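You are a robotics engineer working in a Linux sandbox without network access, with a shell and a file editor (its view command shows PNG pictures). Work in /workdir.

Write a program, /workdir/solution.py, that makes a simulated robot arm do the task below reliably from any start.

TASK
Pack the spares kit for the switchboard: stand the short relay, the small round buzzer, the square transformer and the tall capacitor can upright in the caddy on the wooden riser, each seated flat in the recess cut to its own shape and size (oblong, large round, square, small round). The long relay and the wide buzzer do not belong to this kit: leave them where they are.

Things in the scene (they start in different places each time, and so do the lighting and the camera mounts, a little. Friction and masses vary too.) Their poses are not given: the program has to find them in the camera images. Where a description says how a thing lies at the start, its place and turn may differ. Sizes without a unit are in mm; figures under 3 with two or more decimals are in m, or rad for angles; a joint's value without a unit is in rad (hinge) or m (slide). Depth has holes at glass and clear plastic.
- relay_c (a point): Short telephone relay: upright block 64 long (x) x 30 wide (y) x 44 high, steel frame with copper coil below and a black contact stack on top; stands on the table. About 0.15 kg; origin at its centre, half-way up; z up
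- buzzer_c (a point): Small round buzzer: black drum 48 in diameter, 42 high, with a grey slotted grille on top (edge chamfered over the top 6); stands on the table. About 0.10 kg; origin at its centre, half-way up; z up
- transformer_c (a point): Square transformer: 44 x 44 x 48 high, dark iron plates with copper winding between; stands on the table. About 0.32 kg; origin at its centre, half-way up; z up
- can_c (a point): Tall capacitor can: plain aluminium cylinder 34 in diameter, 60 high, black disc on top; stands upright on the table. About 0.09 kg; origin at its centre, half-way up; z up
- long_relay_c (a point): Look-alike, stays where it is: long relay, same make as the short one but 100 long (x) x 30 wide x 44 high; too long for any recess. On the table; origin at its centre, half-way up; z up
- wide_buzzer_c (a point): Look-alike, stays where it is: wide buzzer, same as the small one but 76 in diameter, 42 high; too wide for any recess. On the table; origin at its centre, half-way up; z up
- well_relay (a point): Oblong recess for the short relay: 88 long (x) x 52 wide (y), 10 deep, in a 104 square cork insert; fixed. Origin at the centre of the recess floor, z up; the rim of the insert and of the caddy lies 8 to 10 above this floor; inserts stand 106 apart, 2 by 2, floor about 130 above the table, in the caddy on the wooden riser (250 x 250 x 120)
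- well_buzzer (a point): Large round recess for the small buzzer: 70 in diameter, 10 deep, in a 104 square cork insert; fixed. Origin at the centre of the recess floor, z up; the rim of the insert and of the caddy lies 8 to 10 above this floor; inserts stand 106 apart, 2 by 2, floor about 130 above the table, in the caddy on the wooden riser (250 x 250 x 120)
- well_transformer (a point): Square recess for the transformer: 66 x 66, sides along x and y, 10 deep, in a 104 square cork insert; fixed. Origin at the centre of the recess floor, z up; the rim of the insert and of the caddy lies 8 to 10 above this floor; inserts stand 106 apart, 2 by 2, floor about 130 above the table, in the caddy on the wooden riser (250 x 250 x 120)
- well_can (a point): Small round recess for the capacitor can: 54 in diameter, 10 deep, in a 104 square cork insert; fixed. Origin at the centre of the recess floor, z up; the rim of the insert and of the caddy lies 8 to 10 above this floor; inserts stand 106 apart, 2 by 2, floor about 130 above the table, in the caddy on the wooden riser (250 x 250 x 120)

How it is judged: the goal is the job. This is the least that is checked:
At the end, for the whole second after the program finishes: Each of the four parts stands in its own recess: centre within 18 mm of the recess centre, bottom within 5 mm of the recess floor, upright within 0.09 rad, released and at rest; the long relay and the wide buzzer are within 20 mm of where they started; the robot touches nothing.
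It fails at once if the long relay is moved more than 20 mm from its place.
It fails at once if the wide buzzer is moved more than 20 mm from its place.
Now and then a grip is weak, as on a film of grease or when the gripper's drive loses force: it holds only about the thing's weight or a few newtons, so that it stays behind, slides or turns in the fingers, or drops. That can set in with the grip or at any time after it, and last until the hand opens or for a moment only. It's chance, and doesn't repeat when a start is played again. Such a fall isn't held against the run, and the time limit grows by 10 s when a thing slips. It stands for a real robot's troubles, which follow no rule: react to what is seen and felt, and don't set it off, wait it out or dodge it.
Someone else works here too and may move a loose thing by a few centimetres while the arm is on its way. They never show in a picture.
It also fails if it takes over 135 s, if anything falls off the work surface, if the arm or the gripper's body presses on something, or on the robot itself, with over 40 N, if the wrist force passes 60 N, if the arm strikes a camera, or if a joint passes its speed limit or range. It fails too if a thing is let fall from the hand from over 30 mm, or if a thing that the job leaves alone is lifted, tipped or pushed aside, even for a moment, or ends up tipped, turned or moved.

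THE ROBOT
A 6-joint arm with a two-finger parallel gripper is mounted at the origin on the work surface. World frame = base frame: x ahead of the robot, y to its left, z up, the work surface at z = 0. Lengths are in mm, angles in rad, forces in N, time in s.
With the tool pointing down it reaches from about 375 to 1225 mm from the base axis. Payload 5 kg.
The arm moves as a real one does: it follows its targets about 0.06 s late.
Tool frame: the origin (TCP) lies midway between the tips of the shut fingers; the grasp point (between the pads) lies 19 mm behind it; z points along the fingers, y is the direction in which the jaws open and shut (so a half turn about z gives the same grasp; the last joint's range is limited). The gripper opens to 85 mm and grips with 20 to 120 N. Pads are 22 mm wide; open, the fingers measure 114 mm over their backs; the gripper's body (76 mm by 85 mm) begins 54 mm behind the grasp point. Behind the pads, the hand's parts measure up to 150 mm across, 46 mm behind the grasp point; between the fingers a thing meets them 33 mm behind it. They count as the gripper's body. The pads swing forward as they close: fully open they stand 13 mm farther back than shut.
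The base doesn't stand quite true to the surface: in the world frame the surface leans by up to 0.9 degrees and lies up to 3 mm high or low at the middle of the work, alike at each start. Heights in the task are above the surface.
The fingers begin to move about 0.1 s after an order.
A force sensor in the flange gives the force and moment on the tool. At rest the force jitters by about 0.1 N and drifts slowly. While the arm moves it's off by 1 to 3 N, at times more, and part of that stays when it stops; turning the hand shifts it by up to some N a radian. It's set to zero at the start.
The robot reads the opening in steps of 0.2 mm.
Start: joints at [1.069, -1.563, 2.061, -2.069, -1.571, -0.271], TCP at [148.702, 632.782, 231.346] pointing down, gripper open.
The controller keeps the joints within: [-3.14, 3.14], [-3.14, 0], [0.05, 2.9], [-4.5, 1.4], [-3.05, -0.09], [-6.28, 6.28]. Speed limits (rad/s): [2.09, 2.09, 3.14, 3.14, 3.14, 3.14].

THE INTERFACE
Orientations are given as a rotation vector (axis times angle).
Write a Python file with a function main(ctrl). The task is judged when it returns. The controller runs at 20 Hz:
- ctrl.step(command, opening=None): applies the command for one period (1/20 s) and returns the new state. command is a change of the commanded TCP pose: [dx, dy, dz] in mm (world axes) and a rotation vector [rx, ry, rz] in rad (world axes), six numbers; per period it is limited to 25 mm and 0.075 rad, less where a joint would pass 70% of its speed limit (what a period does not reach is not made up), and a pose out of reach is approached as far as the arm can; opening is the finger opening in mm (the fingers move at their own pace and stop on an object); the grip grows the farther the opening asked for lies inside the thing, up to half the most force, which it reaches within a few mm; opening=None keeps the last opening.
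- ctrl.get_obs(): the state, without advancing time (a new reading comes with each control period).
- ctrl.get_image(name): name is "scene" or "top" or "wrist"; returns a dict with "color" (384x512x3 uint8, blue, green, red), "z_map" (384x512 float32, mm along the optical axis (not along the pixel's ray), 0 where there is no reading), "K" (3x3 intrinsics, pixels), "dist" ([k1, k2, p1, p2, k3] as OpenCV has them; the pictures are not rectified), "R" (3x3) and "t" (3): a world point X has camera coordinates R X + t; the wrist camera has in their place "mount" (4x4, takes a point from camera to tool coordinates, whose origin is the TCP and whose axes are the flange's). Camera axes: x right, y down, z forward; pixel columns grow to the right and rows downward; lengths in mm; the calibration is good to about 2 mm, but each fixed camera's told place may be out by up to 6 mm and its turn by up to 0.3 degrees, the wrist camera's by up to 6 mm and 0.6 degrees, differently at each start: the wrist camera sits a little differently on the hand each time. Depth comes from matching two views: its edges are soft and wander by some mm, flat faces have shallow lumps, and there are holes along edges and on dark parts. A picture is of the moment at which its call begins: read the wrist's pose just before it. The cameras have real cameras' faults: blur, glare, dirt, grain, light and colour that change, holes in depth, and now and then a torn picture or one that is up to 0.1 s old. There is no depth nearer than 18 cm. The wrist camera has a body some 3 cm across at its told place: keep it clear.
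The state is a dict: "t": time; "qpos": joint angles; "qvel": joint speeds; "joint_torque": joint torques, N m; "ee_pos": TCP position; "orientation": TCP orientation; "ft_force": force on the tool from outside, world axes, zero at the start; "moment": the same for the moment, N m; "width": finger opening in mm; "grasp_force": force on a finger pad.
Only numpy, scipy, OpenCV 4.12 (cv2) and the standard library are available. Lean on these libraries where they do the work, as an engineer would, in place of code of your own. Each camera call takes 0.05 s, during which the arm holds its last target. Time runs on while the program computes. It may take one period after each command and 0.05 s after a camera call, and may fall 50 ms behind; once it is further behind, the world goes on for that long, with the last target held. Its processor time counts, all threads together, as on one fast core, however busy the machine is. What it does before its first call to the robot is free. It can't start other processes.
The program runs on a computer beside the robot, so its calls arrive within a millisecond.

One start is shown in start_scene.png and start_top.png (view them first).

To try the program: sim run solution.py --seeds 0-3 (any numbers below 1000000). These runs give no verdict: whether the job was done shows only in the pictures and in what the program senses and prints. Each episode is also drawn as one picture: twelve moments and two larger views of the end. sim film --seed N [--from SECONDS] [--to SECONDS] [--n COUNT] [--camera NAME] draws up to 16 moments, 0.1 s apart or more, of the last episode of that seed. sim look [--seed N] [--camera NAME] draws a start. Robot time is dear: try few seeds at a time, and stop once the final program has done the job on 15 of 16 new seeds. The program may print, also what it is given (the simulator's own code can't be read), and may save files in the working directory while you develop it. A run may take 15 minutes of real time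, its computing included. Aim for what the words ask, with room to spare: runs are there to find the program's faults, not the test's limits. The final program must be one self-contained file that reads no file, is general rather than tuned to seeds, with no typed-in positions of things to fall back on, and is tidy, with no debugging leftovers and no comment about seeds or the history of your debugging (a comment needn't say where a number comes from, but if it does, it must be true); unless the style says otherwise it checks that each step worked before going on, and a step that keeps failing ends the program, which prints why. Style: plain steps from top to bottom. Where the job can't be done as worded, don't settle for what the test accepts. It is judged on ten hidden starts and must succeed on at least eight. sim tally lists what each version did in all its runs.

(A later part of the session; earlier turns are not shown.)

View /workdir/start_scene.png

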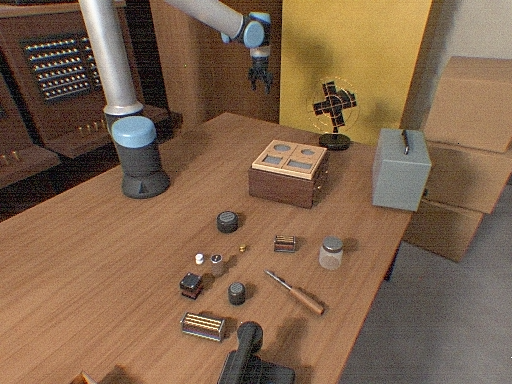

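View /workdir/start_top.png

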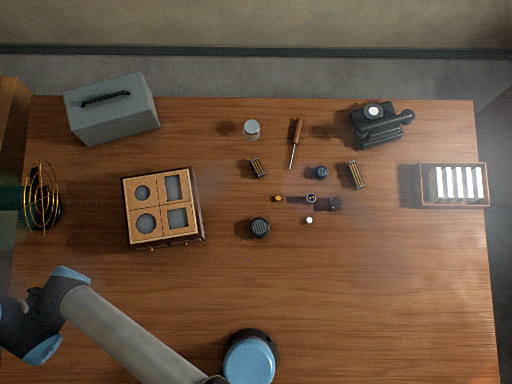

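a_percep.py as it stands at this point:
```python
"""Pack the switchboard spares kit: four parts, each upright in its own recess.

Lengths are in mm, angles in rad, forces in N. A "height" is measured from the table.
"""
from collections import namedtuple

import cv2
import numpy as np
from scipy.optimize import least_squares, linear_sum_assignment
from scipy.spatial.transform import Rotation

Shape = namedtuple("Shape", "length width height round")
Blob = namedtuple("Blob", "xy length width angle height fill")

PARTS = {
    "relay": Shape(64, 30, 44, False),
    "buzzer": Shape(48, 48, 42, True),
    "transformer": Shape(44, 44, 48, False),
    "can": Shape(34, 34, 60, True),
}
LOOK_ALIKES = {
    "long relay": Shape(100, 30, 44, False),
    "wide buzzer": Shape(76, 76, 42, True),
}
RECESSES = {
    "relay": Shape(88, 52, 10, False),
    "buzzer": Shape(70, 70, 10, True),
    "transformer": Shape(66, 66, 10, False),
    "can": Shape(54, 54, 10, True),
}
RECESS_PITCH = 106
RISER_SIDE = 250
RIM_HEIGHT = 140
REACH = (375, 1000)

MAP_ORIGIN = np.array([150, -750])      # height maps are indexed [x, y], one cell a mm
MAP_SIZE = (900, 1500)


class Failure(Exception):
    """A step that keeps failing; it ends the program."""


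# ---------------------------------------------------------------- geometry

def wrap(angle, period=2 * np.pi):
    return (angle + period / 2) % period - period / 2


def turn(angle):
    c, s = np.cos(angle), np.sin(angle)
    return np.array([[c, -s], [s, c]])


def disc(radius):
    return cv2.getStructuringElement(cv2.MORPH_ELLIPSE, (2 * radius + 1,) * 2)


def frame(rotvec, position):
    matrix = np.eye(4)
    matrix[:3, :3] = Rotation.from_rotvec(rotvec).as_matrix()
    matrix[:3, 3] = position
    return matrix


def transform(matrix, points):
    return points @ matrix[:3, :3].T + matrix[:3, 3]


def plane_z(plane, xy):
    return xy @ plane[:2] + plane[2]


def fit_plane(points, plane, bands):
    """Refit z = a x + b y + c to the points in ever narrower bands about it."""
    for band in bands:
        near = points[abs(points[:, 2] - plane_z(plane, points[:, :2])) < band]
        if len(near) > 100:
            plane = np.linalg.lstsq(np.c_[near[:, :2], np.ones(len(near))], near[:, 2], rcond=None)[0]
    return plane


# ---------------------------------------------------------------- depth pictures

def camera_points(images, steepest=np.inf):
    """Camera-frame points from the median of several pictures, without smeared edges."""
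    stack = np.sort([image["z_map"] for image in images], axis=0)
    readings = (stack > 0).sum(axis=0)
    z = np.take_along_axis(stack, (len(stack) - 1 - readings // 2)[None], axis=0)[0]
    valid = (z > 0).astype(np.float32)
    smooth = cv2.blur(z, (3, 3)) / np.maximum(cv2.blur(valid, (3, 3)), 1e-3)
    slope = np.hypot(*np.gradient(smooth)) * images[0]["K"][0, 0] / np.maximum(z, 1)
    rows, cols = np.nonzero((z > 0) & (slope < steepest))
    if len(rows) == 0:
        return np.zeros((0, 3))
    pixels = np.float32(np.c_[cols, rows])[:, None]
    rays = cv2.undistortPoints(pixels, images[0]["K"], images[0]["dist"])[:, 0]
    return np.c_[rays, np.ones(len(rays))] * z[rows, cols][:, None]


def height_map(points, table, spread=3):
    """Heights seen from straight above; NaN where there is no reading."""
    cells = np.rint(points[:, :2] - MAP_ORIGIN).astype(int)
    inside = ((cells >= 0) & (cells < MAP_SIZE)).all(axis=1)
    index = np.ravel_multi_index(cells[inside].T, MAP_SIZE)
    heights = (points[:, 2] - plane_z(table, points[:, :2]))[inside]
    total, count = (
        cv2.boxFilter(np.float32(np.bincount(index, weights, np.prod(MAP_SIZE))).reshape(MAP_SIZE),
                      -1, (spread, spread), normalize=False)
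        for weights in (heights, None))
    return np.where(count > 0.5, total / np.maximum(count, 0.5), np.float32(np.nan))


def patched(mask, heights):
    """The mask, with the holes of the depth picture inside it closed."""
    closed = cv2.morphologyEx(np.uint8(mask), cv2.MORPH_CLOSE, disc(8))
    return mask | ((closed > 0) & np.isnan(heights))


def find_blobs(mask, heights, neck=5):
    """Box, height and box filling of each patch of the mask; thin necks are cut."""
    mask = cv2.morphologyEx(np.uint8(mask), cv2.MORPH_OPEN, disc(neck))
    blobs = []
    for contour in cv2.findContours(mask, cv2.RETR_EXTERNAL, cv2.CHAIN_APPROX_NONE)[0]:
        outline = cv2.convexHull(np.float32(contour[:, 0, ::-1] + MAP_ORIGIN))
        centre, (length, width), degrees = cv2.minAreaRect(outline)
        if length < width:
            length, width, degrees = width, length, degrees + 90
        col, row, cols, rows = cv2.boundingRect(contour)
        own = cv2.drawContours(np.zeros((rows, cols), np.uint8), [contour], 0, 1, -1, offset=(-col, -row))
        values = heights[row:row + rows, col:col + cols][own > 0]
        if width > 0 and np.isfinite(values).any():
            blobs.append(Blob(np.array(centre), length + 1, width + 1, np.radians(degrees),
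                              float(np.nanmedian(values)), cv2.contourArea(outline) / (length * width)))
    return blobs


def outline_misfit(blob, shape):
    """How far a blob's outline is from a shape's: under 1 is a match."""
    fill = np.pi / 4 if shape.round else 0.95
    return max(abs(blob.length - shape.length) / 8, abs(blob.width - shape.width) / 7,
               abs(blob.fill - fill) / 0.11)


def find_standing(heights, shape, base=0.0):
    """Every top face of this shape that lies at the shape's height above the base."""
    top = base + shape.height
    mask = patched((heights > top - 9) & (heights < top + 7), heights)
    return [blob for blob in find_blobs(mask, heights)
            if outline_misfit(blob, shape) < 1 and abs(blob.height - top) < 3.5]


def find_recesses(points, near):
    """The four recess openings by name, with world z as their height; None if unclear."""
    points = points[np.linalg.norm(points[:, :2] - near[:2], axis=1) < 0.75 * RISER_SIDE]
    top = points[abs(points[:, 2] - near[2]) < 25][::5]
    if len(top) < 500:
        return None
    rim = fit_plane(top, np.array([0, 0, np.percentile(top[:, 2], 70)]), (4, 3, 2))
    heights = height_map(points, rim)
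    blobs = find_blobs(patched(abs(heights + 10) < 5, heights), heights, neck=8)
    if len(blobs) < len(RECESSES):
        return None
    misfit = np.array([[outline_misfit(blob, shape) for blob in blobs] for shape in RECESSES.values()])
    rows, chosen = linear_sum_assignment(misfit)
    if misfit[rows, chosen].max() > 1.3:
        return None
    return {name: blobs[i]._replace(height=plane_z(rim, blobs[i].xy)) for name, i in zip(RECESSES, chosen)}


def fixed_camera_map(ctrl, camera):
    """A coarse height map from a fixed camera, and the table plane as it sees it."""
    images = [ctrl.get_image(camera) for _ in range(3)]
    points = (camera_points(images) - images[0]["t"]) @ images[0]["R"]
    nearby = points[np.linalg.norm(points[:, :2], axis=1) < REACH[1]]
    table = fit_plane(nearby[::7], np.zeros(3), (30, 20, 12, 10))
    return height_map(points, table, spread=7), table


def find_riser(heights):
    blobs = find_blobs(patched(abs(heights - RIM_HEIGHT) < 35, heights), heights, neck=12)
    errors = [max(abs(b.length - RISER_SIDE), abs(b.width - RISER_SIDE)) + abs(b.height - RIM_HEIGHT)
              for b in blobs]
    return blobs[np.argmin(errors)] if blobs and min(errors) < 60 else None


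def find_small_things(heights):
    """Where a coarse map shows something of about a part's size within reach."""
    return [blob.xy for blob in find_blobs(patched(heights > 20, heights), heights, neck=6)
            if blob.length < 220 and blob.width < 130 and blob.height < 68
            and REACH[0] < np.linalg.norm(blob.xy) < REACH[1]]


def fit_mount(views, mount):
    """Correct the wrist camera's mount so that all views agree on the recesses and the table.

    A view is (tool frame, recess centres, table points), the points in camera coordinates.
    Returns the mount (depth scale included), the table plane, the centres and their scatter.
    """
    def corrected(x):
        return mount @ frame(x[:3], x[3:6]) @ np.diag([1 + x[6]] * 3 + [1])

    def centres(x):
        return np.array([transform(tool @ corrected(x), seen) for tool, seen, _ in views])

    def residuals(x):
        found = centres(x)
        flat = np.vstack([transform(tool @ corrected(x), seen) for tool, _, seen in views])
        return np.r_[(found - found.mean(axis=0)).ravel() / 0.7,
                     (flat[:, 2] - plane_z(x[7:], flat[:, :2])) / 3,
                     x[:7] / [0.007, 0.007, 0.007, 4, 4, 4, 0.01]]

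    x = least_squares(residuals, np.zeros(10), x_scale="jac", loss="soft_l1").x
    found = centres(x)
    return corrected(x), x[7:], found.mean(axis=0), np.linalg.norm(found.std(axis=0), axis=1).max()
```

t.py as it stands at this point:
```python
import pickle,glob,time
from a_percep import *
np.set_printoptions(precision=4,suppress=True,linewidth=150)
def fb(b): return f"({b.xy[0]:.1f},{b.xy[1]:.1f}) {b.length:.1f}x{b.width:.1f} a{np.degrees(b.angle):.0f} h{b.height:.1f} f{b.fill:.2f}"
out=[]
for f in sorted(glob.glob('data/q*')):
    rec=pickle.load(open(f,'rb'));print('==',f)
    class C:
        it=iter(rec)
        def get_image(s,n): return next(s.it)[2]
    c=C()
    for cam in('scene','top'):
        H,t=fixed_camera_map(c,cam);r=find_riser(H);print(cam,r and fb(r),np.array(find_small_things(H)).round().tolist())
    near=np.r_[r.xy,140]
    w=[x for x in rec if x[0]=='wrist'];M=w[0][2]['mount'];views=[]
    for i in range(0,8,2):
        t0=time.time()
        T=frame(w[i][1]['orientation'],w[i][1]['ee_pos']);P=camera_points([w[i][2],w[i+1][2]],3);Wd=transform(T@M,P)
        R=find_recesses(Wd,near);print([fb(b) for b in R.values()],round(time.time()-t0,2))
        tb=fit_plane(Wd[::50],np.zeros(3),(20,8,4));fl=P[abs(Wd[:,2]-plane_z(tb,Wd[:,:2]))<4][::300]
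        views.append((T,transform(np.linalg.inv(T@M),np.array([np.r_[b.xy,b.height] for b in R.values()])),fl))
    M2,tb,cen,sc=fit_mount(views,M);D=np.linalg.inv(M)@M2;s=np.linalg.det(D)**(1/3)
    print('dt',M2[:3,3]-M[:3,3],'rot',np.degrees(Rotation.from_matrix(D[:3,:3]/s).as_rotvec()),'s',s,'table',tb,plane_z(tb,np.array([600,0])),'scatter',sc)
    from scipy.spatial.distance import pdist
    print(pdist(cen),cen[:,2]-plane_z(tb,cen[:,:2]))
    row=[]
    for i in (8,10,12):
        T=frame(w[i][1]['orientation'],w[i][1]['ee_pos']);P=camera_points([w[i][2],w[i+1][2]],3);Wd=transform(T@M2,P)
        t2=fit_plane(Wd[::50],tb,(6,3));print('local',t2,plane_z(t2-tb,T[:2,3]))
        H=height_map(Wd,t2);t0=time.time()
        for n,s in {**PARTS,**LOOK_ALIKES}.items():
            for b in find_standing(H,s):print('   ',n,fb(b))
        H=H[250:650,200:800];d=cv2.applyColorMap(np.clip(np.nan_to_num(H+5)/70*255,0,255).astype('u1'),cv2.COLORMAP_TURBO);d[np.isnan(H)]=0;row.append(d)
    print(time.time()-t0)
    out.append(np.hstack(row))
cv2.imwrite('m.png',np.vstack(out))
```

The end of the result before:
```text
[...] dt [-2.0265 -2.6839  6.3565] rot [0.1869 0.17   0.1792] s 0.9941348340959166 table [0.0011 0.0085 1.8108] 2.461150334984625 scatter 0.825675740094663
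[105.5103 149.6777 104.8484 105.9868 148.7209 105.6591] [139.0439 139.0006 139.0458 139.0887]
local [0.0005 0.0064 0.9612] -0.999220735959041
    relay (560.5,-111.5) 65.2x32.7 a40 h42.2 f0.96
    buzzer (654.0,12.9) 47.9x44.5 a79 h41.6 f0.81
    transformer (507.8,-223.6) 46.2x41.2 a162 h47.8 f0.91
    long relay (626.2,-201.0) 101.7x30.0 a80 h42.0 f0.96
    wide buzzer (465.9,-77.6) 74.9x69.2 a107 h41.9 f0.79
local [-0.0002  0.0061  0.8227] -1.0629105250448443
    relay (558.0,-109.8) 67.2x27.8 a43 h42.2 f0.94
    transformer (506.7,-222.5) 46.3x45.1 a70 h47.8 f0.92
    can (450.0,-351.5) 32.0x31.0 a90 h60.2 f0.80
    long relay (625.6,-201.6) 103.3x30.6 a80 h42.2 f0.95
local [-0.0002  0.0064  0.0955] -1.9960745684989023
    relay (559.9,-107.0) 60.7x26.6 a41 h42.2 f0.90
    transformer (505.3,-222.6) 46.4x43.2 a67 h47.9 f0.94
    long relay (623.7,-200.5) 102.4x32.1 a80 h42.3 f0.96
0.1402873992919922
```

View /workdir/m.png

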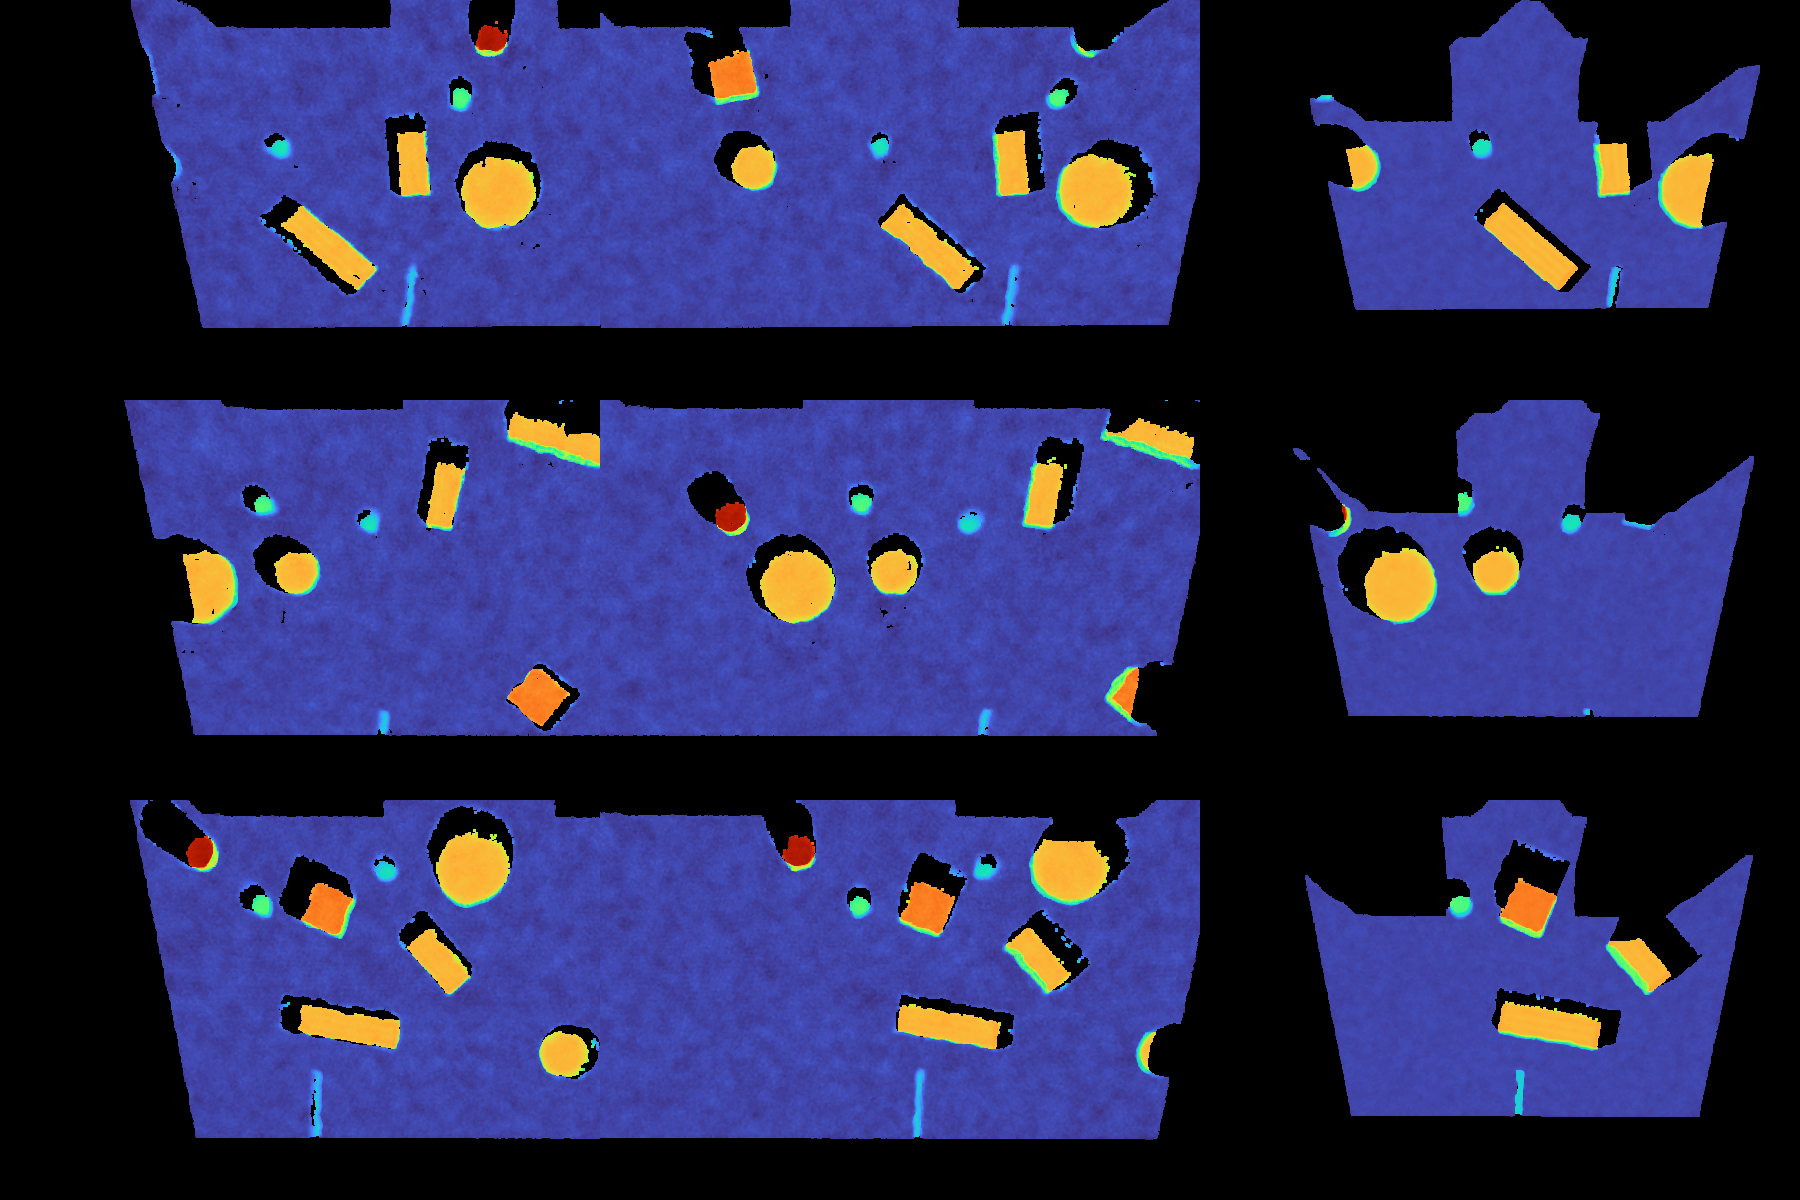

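```bash
cd /workdir; python3 - <<'E'
s=open('a_percep.py').read()
i=s.index('def fit_mount')
s=s[:i]+'''def true_range(points, stretch):
    """Undo a depth error that grows with the range and towards the edge of the picture."""
    z = points[:, 2]
    off_axis = (points[:, :2] ** 2).sum(axis=1) / z ** 2
    return points * (1 + stretch[0] + z / 500 * (stretch[1] + stretch[2] * off_axis))[:, None]


def fit_mount(views, mount):
    """Correct the wrist camera so that all views agree on the recesses and the table.

    A view is (tool frame, recess centres, table points), the points in camera coordinates.
    Returns the mount, the depth stretch, the table plane, the centres and their scatter.
    """
    def world(x, tool, seen):
        return transform(tool @ mount @ frame(x[:3], x[3:6]), true_range(seen, x[6:9]))

    def centres(x):
        return np.array([world(x, tool, seen) for tool, seen, _ in views])

    def residuals(x):
        found = centres(x)
        flat = np.vstack([world(x, tool, seen) for tool, _, seen in views])
        spacing = np.sort(pdist(found.mean(axis=0))) - RECESS_PITCH * np.sqrt([1, 1, 1, 1, 2, 2])
        return np.r_[(found - found.mean(axis=0)).ravel() / 0.7, spacing / 0.7,
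                     (flat[:, 2] - plane_z(x[9:], flat[:, :2])) / 3,
                     x[:9] / [0.007, 0.007, 0.007, 4, 4, 4, 0.005, 0.01, 0.02]]

    x = least_squares(residuals, np.zeros(12), x_scale="jac", loss="soft_l1").x
    found = centres(x)
    scatter = np.linalg.norm(found.std(axis=0), axis=1).max()
    return mount @ frame(x[:3], x[3:6]), x[6:9], x[9:], found.mean(axis=0), scatter
'''
s=s.replace("from scipy.spatial.transform","from scipy.spatial.distance import pdist\nfrom scipy.spatial.transform")
open('a_percep.py','w').write(s)
t=open('t.py').read()
t=t.replace("M2,tb,cen","M2,st,tb,cen").replace("'s',s,","'s',st,").replace("transform(T@M2,P)","transform(T@M2,true_range(P,st))").replace("plane_z(t2-tb,T[:2,3]))","plane_z(t2-tb,T[:2,3]),plane_z(t2,np.array([600,-250])))")
open('t.py','w').write(t)
E
python3 t.py | grep -E "==|dt|local|^\[1"
```

```text
== data/q36140.pkl
dt [-5.7187 -2.2898 -0.7759] rot [ 0.0053  0.0783 -0.3102] s [-0.0047 -0.0024 -0.0002] table [0.0006 0.0073 2.191 ] 2.547913021197068 scatter 0.8982662365381795
[106.1113 149.7168 105.8029 105.9581 150.1313 106.177 ] [138.8855 138.7982 138.8388 138.9263]
local [-0.0002  0.0062  1.1755] -1.368220477504286 -0.466860912736659
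local [-0.001   0.0056  1.0136] -1.655027475242656 -1.010781486156159
local [-0.0003  0.0063 -0.1337] -2.60592862751051 -1.8803180002368676
== data/q43099.pkl
dt [0.6764 3.3886 1.2796] rot [0.1697 0.1308 0.1642] s [-0.0016 -0.0028  0.0004] table [0.0009 0.0077 2.2015] 2.7386941215196994 scatter 0.9353373298298773
[105.289  106.0862 149.6344 150.0233 106.3604 106.0449] [139.0952 139.2344 139.1325 139.2732]
local [-0.0002  0.0061  1.5738] -1.1350647505118094 -0.07072103497745941
local [-0.0011  0.006   1.5592] -1.3472165340516429 -0.6004037501571611
local [-0.0001  0.0059  0.5016] -1.8927953376956717 -1.0632023002673652
== data/q44272.pkl
dt [-1.6855 -2.6886  4.7146] rot [0.1852 0.1702 0.1701] s [ 0.0001 -0.0022 -0.0004] table [0.0011 0.0084 1.6669] 2.299965245681519 scatter 0.8450125777011794
[105.9422 150.2797 105.2636 106.4064 149.3206 106.0917] [139.2042 139.1643 139.2001 139.24  ]
local [-0.0001  0.0065  1.2183] -0.9721064408476235 -0.4767285417698135
local [-0.0008  0.0062  1.0919] -1.055928280030547 -0.9541574787092926
local [-0.0006  0.0065  0.6784] -1.534030538763921 -1.3221950887964429
```

```bash
cd /workdir; cat > b_motion.py <<'E'


# ---------------------------------------------------------------- the arm

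def tool_rotation(yaw, tilt=0.0):
    """Fingers down, tool x along the yaw; a positive tilt swings the fingers towards -x."""
    return Rotation.from_euler("ZYX", [yaw, tilt, np.pi])


def tip_setback(opening):
    """How far the finger tips stand behind the TCP at this opening."""
    return np.interp(opening, [0, 20, 40, 60, 75, 85], [0, 0.5, 2, 5.5, 9.5, 13])


class Arm:
    def __init__(self, ctrl):
        self.ctrl = ctrl
        self.obs = ctrl.get_obs()
        self.yaw = 0.0
        self.held_width = None
        self.sync()

    def sync(self):
        """At rest the commanded pose is the measured one."""
        self.position = np.array(self.obs["ee_pos"], float)
        self.rotation = Rotation.from_rotvec(self.obs["orientation"])
        yaw, self.tilt, _ = self.rotation.as_euler("ZYX")
        self.yaw += wrap(yaw - self.yaw)

    def command(self, position, yaw, tilt):
        rotation = tool_rotation(yaw, tilt)
        self.obs = self.ctrl.step(np.r_[position - self.position, (rotation * self.rotation.inv()).as_rotvec()])
        self.position, self.rotation, self.yaw, self.tilt = position, rotation, yaw, tilt

    def wait(self, periods, opening=None):
        for _ in range(periods):
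            self.obs = self.ctrl.step(np.zeros(6), opening)

    def lost_part(self):
        return self.held_width is not None and self.obs["width"] < self.held_width - 7

    def move(self, position, yaw=None, tilt=0.0, speed=400, guard=None):
        """A smooth straight move. Stops early, with False, if the force changes by the guard."""
        start = np.r_[self.position, self.yaw, self.tilt]
        change = np.r_[position, self.yaw if yaw is None else yaw, tilt] - start
        distance = np.linalg.norm(change[:3])
        seconds = max(1.57 * distance / speed, np.sqrt(distance / 250), 1.3 * abs(change[3]),
                      2.0 * abs(change[4]), 0.2)
        force = self.obs["ft_force"]
        free = True
        for phase in np.linspace(0, np.pi, int(np.ceil(seconds / PERIOD)) + 1)[1:]:
            pose = start + change * (1 - np.cos(phase)) / 2
            self.command(pose[:3], *pose[3:])
            if guard and np.linalg.norm(self.obs["ft_force"] - force) > guard:
                self.command(self.obs["ee_pos"] - 2 * change[:3] / distance, self.yaw, self.tilt)
                free = False
                break
        self.wait(4)
        self.sync()
        return free

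    def travel(self, position, yaw, floor, tilt=0.0):
        """Go to a pose, moving sideways only at or above the z of floor."""
        if self.position[2] < floor - 1:
            self.move(np.r_[self.position[:2], floor], tilt=self.tilt)
        self.move(np.r_[position[:2], max(position[2], floor)], yaw, tilt)
        if np.linalg.norm(self.position - position) > 0.7:
            self.move(position, yaw, tilt)

    def lower_to_touch(self, lowest):
        """Creep down until something pushes back; False if nothing has by this z."""
        forces = [self.obs["ft_force"][2]] * 8
        while self.position[2] > lowest and not self.lost_part():
            self.command(self.position - [0, 0, CREEP * PERIOD], self.yaw, self.tilt)
            forces.append(self.obs["ft_force"][2])
            if forces[-1] - np.median(forces[-20:-3]) > TOUCH_FORCE:
                self.command(np.r_[self.position[:2], self.obs["ee_pos"][2] + 0.2], self.yaw, self.tilt)
                self.wait(2)
                return True
        return False

    def set_fingers(self, opening):
        """Order an opening and wait until the fingers have stopped."""
        self.wait(4, opening)
        for _ in range(25):
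            width = self.obs["width"]
            self.wait(2)
            if abs(self.obs["width"] - width) < 0.3:
                break

    def grip(self, width):
        """Close on a thing of this width; False if the fingers stop anywhere else."""
        self.set_fingers(width - 16)
        self.held_width = self.obs["width"]
        return abs(self.held_width - width) < 6

    def release(self, opening):
        self.held_width = None
        self.set_fingers(min(opening, FULL_OPENING))

    def nearest_yaw(self, yaw, period):
        """The equivalent yaw that takes the least turning and keeps the last joint in range."""
        options = yaw + period * np.arange(-8, 9)
        options = options[abs(options) <= YAW_LIMIT]
        return options[np.argmin(abs(options - self.yaw))]


# ---------------------------------------------------------------- what is known of the scene

class Scene:
    def __init__(self, ctrl):
        self.mount = ctrl.get_image("wrist")["mount"]
        self.stretch = np.zeros(3)
        self.coarse, self.table = fixed_camera_map(ctrl, "top")
        self.heights = np.full(MAP_SIZE, np.nan, np.float32)
        self.riser = None
        self.recesses = {}
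        self.things = {}

    def z(self, xy, height=0.0):
        return plane_z(self.table, xy) + height

    def travel_floor(self, start, goal):
        """The z at which the hand clears everything between two places."""
        path = np.linspace(start[:2], goal[:2], 30)
        near_riser = np.linalg.norm(path - self.riser.xy, axis=1).min() < RISER_SIDE
        return self.z(goal[:2], RIM_HEIGHT + 100 if near_riser else 115)


def wrist_points(arm):
    """The tool frame and the camera-frame points of a wrist view taken at rest."""
    obs = arm.ctrl.get_obs()
    images = [arm.ctrl.get_image("wrist") for _ in range(3)]
    return frame(obs["orientation"], obs["ee_pos"]), camera_points(images, steepest=3)


def look(arm, scene):
    """Take a wrist view into the scene; returns its height map and the things wholly in it."""
    tool, points = wrist_points(arm)
    points = transform(tool @ scene.mount, true_range(points, scene.stretch))
    if np.linalg.norm(arm.position[:2] - scene.riser.xy) > RISER_SIDE:
        scene.table = fit_plane(points[::40], scene.table, (8, 3))
    heights = height_map(points, scene.table)
    np.copyto(scene.heights, heights, where=np.isfinite(heights))
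    seen = {}
    for name, shape in {**LOOK_ALIKES, **PARTS}.items():
        blobs = [blob for blob in find_standing(heights, shape) if in_view(blob, tool, scene)]
        if blobs:
            seen[name] = min(blobs, key=lambda blob: outline_misfit(blob, shape))
    scene.things.update(seen)
    return heights, seen


def in_view(blob, tool, scene):
    """Whether a blob is cut off neither by the picture's edges nor by the fingers."""
    corners = np.array([[1, 1], [1, -1], [-1, 1], [-1, -1]]) * [blob.length / 2 + 2, blob.width / 2 + 2]
    corners = corners @ turn(blob.angle).T + blob.xy
    seen = transform(np.linalg.inv(tool @ scene.mount), np.c_[corners, scene.z(corners, blob.height)])
    across, down = seen[:, :2].T / seen[:, 2]
    tip = transform(np.linalg.inv(scene.mount), np.array([11, 0, -10]))
    return abs(across).max() < 0.6 and down.min() > -0.44 and down.max() < tip[1] / tip[2]


def look_at(arm, scene, xy, above, yaw):
    """Look at a place with the TCP at this height, drawn back so that the fingers hide nothing."""
    position = np.r_[xy - turn(yaw) @ [LOOK_AHEAD, 0], scene.z(xy, above)]
    arm.travel(position, yaw, scene.travel_floor(arm.position, position))
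    return look(arm, scene)


def window(heights, xy, radius, stride=1):
    """The mapped points (x, y, height) in a square about a place."""
    low, high = (np.clip(np.rint(xy - MAP_ORIGIN).astype(int) + r, 0, MAP_SIZE) for r in (-radius, radius))
    part = heights[low[0]:high[0]:stride, low[1]:high[1]:stride]
    cells = np.argwhere(np.isfinite(part))
    return np.c_[cells * stride + low + MAP_ORIGIN, part[np.isfinite(part)]]


# ---------------------------------------------------------------- grasp planning

Grasp = namedtuple("Grasp", "yaw width opening lift clearance score")


def obstacles_around(scene, blob, shape, base):
    """Mapped points that stand up from the base near a part and are not the part itself."""
    points = window(scene.heights, blob.xy, 125, stride=2)
    local = (points[:, :2] - blob.xy) @ turn(blob.angle)
    if shape.round:
        outside = np.linalg.norm(local, axis=1) - shape.width / 2
    else:
        outside = (abs(local) - [shape.length / 2, shape.width / 2]).max(axis=1)
    return points[(outside > 6) & (points[:, 2] > base + 5)]


def hand_clearance(obstacles, xy, yaw, opening, tips):
    """The least distance from the obstacles to the upright hand with its tips at this height."""
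    x, y = ((obstacles[:, :2] - xy) @ turn(yaw)).T
    inner = opening / 2
    boxes = [  # x from, x to, half extent along the jaws, height above the tips
        (-11, 11, inner + 15, 0),     # pads
        (-19, 19, inner + 22, 28),    # finger links
        (-19, 19, 76, 42),            # knuckles
        (-40, 40, 45, 58),            # body
        (30, 105, 45, 110),           # camera
    ]
    gaps = [np.linalg.norm(np.maximum([np.maximum(x0 - x, x - x1), abs(y) - half,
                                       tips + rise - obstacles[:, 2]], 0), axis=0).min(initial=99)
            for x0, x1, half, rise in boxes]
    return min(gaps)


def plan_grasp(arm, scene, blob, shape, base=0.0):
    """The best top grasp: clear of the neighbours, deep, well open, and with little turning."""
    if shape.round:
        sides = [(arm.yaw + step * np.pi / 12, shape.width) for step in range(24)]
    else:
        sides = [(blob.angle + step * np.pi / 2, shape[1 - step % 2]) for step in range(4)]
    obstacles = obstacles_around(scene, blob, shape, base)
    deepest = max(15, shape.height - 40)
    grasps = []
    for yaw, width in sides:
        yaw = arm.nearest_yaw(yaw, 2 * np.pi)
        for gap in (10, 7, 4.5):
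            for lift in (deepest, deepest + 6, deepest + 12):
                opening = width + 2 * gap
                clearance = hand_clearance(obstacles, blob.xy, yaw, opening, base + lift)
                score = (2 * min(clearance, 5) + min(clearance, 10) + 0.1 * min(clearance, 25) + 1.1 * gap
                         - 0.7 * (lift - deepest) - 1.5 * abs(yaw - arm.yaw) - 0.15 * (width - shape.width))
                grasps.append(Grasp(yaw, width, opening, lift, clearance, score))
    return max(grasps, key=lambda grasp: (grasp.clearance >= MIN_CLEARANCE, grasp.score))


# ---------------------------------------------------------------- the steps

def locate_riser(arm, scene):
    for camera in ("top", "scene", "top"):
        scene.riser = find_riser(fixed_camera_map(arm.ctrl, camera)[0])
        if scene.riser:
            return
    raise Failure("the fixed cameras do not show the riser")


def measure_caddy(arm, scene):
    """View the caddy from several sides: this gives the recesses and calibrates the wrist camera."""
    centre = np.r_[scene.riser.xy, scene.z(scene.riser.xy, RIM_HEIGHT)]
    aim = transform(scene.mount, np.array([0, -50, 400]))
    views = []
    for yaw, tilt in [(1.4, 0), (1.4, -0.5), (-1.2, -0.5), (-1.2, 0), (-0.4, 0), (0.4, 0), (1.0, -0.3)]:
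        arm.travel(centre - tool_rotation(yaw, tilt).apply(aim), yaw, centre[2] + 160, tilt)
        tool, points = wrist_points(arm)
        world = transform(tool @ scene.mount, points)
        found = find_recesses(world, centre)
        if found:
            scene.recesses = found
            centres = np.array([np.r_[blob.xy, blob.height] for blob in found.values()])
            table = fit_plane(world[::40], scene.table, (20, 8, 4))
            flat = points[abs(world[:, 2] - plane_z(table, world[:, :2])) < 4][::300]
            views.append((tool, transform(np.linalg.inv(tool @ scene.mount), centres), flat))
        if len(views) == 4:
            break
    if len(views) < 3:
        raise Failure("the wrist camera does not show the four recesses")
    scene.mount, scene.stretch, scene.table, centres, scatter = fit_mount(views, scene.mount)
    if scatter > 3:
        raise Failure(f"the views of the caddy disagree by {scatter:.1f} mm")
    scene.riser = scene.riser._replace(xy=centres[:, :2].mean(axis=0))
    spokes = (centres[:, :2] - scene.riser.xy) @ [1, 1j]
    grid_angle = np.angle(-np.sum(spokes ** 4)) / 4
    for (name, blob), centre in zip(list(scene.recesses.items()), centres):
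        angle = blob.angle + wrap(grid_angle - blob.angle, np.pi / 2)
        scene.recesses[name] = blob._replace(xy=centre[:2], height=centre[2], angle=angle)


def survey(arm, scene):
    """Visit the small things that the fixed cameras show until all six are told apart."""
    wanted = set(PARTS) | set(LOOK_ALIKES)
    for camera in ("top", "scene"):
        places = find_small_things(scene.coarse if camera == "top" else fixed_camera_map(arm.ctrl, camera)[0])
        places = [xy for xy in places if (window(scene.coarse, xy, 150, 5)[:, 2] > 260).sum() < 5]
        if not places:
            continue
        middle = np.median(places, axis=0)
        for xy in [middle] + sorted(places, key=lambda xy: np.linalg.norm(xy - middle)):
            if all(np.linalg.norm(xy - blob.xy) > 25 for blob in scene.things.values()):
                look_at(arm, scene, xy, SURVEY_HEIGHT, 0.0)
            if wanted <= set(scene.things):
                return
    if not set(PARTS) <= set(scene.things):
        raise Failure("could not find the " + ", ".join(set(PARTS) - set(scene.things)))


def line_up(arm, scene, name):
    """Hover by a part until a close view confirms its place and a clear grasp; None if it never does."""
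    shape = PARTS[name]
    grasp = plan_grasp(arm, scene, scene.things[name], shape)
    for _ in range(4):
        expected = scene.things[name].xy
        if name not in look_at(arm, scene, expected, shape.height + HOVER, grasp.yaw)[1]:
            look_at(arm, scene, expected, SURVEY_HEIGHT - 100, grasp.yaw)
            grasp = plan_grasp(arm, scene, scene.things[name], shape)
            continue
        blob = scene.things[name]
        grasp = plan_grasp(arm, scene, blob, shape)
        if np.linalg.norm(blob.xy - expected) < 10 and abs(grasp.yaw - arm.yaw) < 0.3:
            return grasp if grasp.clearance >= MIN_CLEARANCE else None
    return None


def pick(arm, scene, blob, grasp, base=0.0):
    """Take a part from above and lift it clear. Returns what went wrong, or None."""
    above = np.r_[blob.xy, scene.z(blob.xy, base + 75)]
    down = np.r_[blob.xy, scene.z(blob.xy, base + grasp.lift) - tip_setback(grasp.width)]
    arm.wait(1, grasp.opening)
    arm.move(above, grasp.yaw)
    if not arm.move(down, speed=80, guard=10):
        trouble = "the fingers met something on the way down"
    elif not arm.grip(grasp.width):
        trouble = f"the fingers closed to {arm.obs['width']:.0f} mm"
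    else:
        arm.move(above + [0, 0, 40], speed=150)
        return "it slipped while being lifted" if arm.lost_part() else None
    arm.release(grasp.opening)
    arm.move(above)
    return trouble


def place(arm, scene, name, blob, grasp):
    """Carry the held part to its recess and set it down by feel. Returns what went wrong, or None."""
    shape, recess = PARTS[name], scene.recesses[name]
    if shape.round:
        yaw = np.clip(arm.yaw, -1.5, 1.5)
    else:
        symmetry = np.pi if shape.length > shape.width else np.pi / 2
        yaw = arm.nearest_yaw(recess.angle + grasp.yaw - blob.angle, symmetry)
    seated = recess.height - RECESSES[name].height + grasp.lift - tip_setback(grasp.width)
    arm.travel(np.r_[recess.xy, seated + 32], yaw, seated + 95)
    touched = arm.lower_to_touch(seated - 4)
    print("DBG", name, touched, round(arm.position[2] - seated, 1), arm.obs["width"], grasp)
    trouble = "it slipped on the way" if arm.lost_part() else None
    arm.release(grasp.width + 18)
    arm.move(np.r_[recess.xy, seated + 95])
    return trouble


def is_seated(heights, scene, name):
    recess = scene.recesses[name]
    floor = recess.height - RECESSES[name].height - scene.z(recess.xy)
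    for blob in find_standing(heights, PARTS[name], floor):
        print("DBG seated", name, (blob.xy - recess.xy).round(1), round(blob.height - floor, 1))
        if np.linalg.norm(blob.xy - recess.xy) < 13:
            return True
    return False


def pack(arm, scene, name):
    """One try at moving a part into its recess. Returns what went wrong, or None."""
    arm.release(FULL_OPENING)
    grasp = line_up(arm, scene, name)
    if grasp is None:
        return "no clear grasp"
    blob = scene.things[name]
    trouble = pick(arm, scene, blob, grasp) or place(arm, scene, name, blob, grasp)
    if trouble:
        return trouble
    arm.wait(1, FULL_OPENING)
    heights = look_at(arm, scene, scene.recesses[name].xy, RIM_HEIGHT + 150, arm.yaw)[0]
    return None if is_seated(heights, scene, name) else "it is not seated"


def main(ctrl):
    arm, scene = Arm(ctrl), Scene(ctrl)
    try:
        locate_riser(arm, scene)
        measure_caddy(arm, scene)
        survey(arm, scene)
        tries = dict.fromkeys(PARTS, 0)
        while tries:
            name = max(tries, key=lambda n: plan_grasp(arm, scene, scene.things[n], PARTS[n]).score)
            trouble = pack(arm, scene, name)
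            print(f"{arm.obs['t']:.1f} s, {name}: {trouble or 'seated'}")
            tries[name] += 1
            if not trouble or tries[name] > 1:
                del tries[name]
    except Failure as failure:
        print("Stopped:", failure)
E
python3 - <<'E'
s=open('a_percep.py').read()
s=s.replace('''REACH = (375, 1000)
''','''REACH = (375, 1000)

PERIOD = 0.05
FULL_OPENING = 85
YAW_LIMIT = 3.6
CREEP = 16              # mm/s while feeling for the floor
TOUCH_FORCE = 3.5
SURVEY_HEIGHT = 340
HOVER = 75              # TCP above a part's top for the last look at it
LOOK_AHEAD = 25
MIN_CLEARANCE = 2.5
''')
open('a_percep.py','w').write(s)
E
cat > z_dev.py <<'E'

_main=main
def main(ctrl):
    import pickle
    log=[];ims=[]
    class P:
        def get_obs(s): return ctrl.get_obs()
        def step(s,c,o=None):
            r=ctrl.step(c,o);log.append(r);return r
        def get_image(s,n):
            o=ctrl.get_obs();im=ctrl.get_image(n);ims.append((n,o,im));return im
    try: _main(P())
    finally:
        k=int([i for i in ims if i[0]=='top'][0][2]['t'][0]*1000%100000);print('log',k)
        pickle.dump((log,ims),open('data/r%d.pkl'%k,'wb'))
E
cat a_percep.py b_motion.py z_dev.py > dev.py; time sim run dev.py --seeds 0-2
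```

```text
seed 0: stopped at 75.74 s: the program stopped with an error, or used up its computing time (75.74 s, 1.49 s of it while the program computed)
  peaks (forces smoothed over 0.04 s; joint_speed as a share of its limit): {'wrist_N': 16.61, 'joint_speed': 0.54}
  printed:
    Traceback (most recent call last):
      File "/workdir/dev.py", line 635, in main
        pickle.dump((log,ims),open('data/r%d.pkl'%k,'wb'))
        ~~~~~~~~~~~^^^^^^^^^^^^^^^^^^^^^^^^^^^^^^^^^^^^^^^
    OSError: [Errno 27] File too large
    DBG buzzer True 2.1 46.080000000000005 Grasp(yaw=np.float64(7.335817520770505e-05), width=48, opening=68, lift=15, clearance=np.float64(12.472122730355435), score=np.float64(32.247212273035544))
    DBG seated buzzer [1.2 0.9] 42.1
    28.0 s, buzzer: seated
    DBG can True 0.2 32.760000000000005 Grasp(yaw=np.float64(-0.5233792434048619), width=34, opening=54, lift=20, clearance=np.float64(23.779574744419918), score=np.float64(32.98525839274327))
    DBG seated can [1.1 0.8] 60.4
    43.7 s, can: seated
    DBG relay True -0.0 29.16 Grasp(yaw=np.float64(-0.463647557351198), width=30, opening=50, lift=15, clearance=np.float64(42.34930781923681), score=np.float64(33.48648776989514))
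    DBG seated relay [-0.4  0.4] 42.2
    59.6 s, relay: seated
    DBG transformer True 8.0 43.02 Grasp(yaw=np.float64(1.0636978315204564), width=44, opening=64, lift=15, clearance=np.float64(26.947621670663345), score=np.float64(33.49212924807897))
    DBG seated transformer [-0.6  0.1] 48.1
    75.6 s, transformer: seated
    log 90637
seed 1: stopped at 76.48 s: the program stopped with an error, or used up its computing time (76.48 s, 0.97 s of it while the program computed)
  peaks (forces smoothed over 0.04 s; joint_speed as a share of its limit): {'wrist_N': 19.3, 'joint_speed': 0.62}
  printed:
    Traceback (most recent call last):
      File "/workdir/dev.py", line 635, in main
        pickle.dump((log,ims),open('data/r%d.pkl'%k,'wb'))
        ~~~~~~~~~~~^^^^^^^^^^^^^^^^^^^^^^^^^^^^^^^^^^^^^^^
    OSError: [Errno 27] File too large
    DBG can False -4.1 33.660000000000004 Grasp(yaw=np.float64(0.26158590386882646), width=34, opening=54, lift=20, clearance=np.float64(28.743858623909098), score=np.float64(33.5))
    DBG seated can [ 0.3 -0.3] 60.2
    29.7 s, can: seated
    DBG buzzer True -0.3 46.080000000000005 Grasp(yaw=np.float64(-0.7855494587939122), width=48, opening=68, lift=15, clearance=np.float64(16.350903953122593), score=np.float64(32.63509039531226))
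    DBG seated buzzer [0.5 1. ] 41.7
    46.2 s, buzzer: seated
    DBG transformer True 0.4 43.2 Grasp(yaw=np.float64(-0.7086263531263794), width=44, opening=64, lift=15, clearance=np.float64(13.646475139407528), score=np.float64(32.34369001934906))
    DBG seated transformer [0.9 0.9] 48.2
    61.5 s, transformer: seated
    DBG relay True 0.2 29.16 Grasp(yaw=np.float64(-0.1798535215832473), width=30, opening=50, lift=15, clearance=np.float64(32.53663733995795), score=np.float64(33.40962824999873))
    DBG seated relay [ 0.1 -0.4] 42.3
    76.3 s, relay: seated
    log 16463
seed 2: stopped at 79.69 s: the program stopped with an error, or used up its computing time (79.69 s, 1.59 s of it while the program computed)
  peaks (forces smoothed over 0.04 s; joint_speed as a share of its limit): {'wrist_N': 20.78, 'joint_speed': 0.57}; upsets: ['relay was moved 19 mm at 35.1 s']
  printed:
    Traceback (most recent call last):
      File "/workdir/dev.py", line 635, in main
        pickle.dump((log,ims),open('data/r%d.pkl'%k,'wb'))
        ~~~~~~~~~~~^^^^^^^^^^^^^^^^^^^^^^^^^^^^^^^^^^^^^^^
    OSError: [Errno 27] File too large
    DBG buzzer True -0.1 46.260000000000005 Grasp(yaw=np.float64(8.961529377726762e-05), width=48, opening=68, lift=15, clearance=np.float64(40.306844795098215), score=np.float64(33.5))
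    DBG seated buzzer [-0.3  0.8] 41.6
    31.0 s, buzzer: seated
    DBG can True -0.1 32.760000000000005 Grasp(yaw=np.float64(0.00024395398794663237), width=34, opening=54, lift=20, clearance=np.float64(22.462798615692012), score=np.float64(33.2462798615692))
    DBG seated can [0.2 0. ] 60.3
    46.0 s, can: seated
    DBG transformer True 0.3 43.38 Grasp(yaw=np.float64(0.588002599450931), width=44, opening=64, lift=15, clearance=np.float64(38.73616338505079), score=np.float64(33.49999921969646))
    DBG seated transformer [ 1.7 -0.2] 48.1
    64.2 s, transformer: seated
    DBG relay True 0.5 28.980000000000004 Grasp(yaw=np.float64(-0.7853981633974483), width=30, opening=39.0, lift=21, clearance=np.float64(4.744393987073728), score=np.float64(15.457594336051962))
    DBG seated relay [0.8 0.4] 42.6
    79.5 s, relay: seated
    log 19736
seed 0 drawn, picture: /workdir/pics/film_7_0.png
seed 1 drawn, picture: /workdir/pics/film_7_1.png
seed 2 drawn, picture: /workdir/pics/film_7_2.png
3 run

real	1m49.020s
user	0m0.031s
sys	0m0.027s
```

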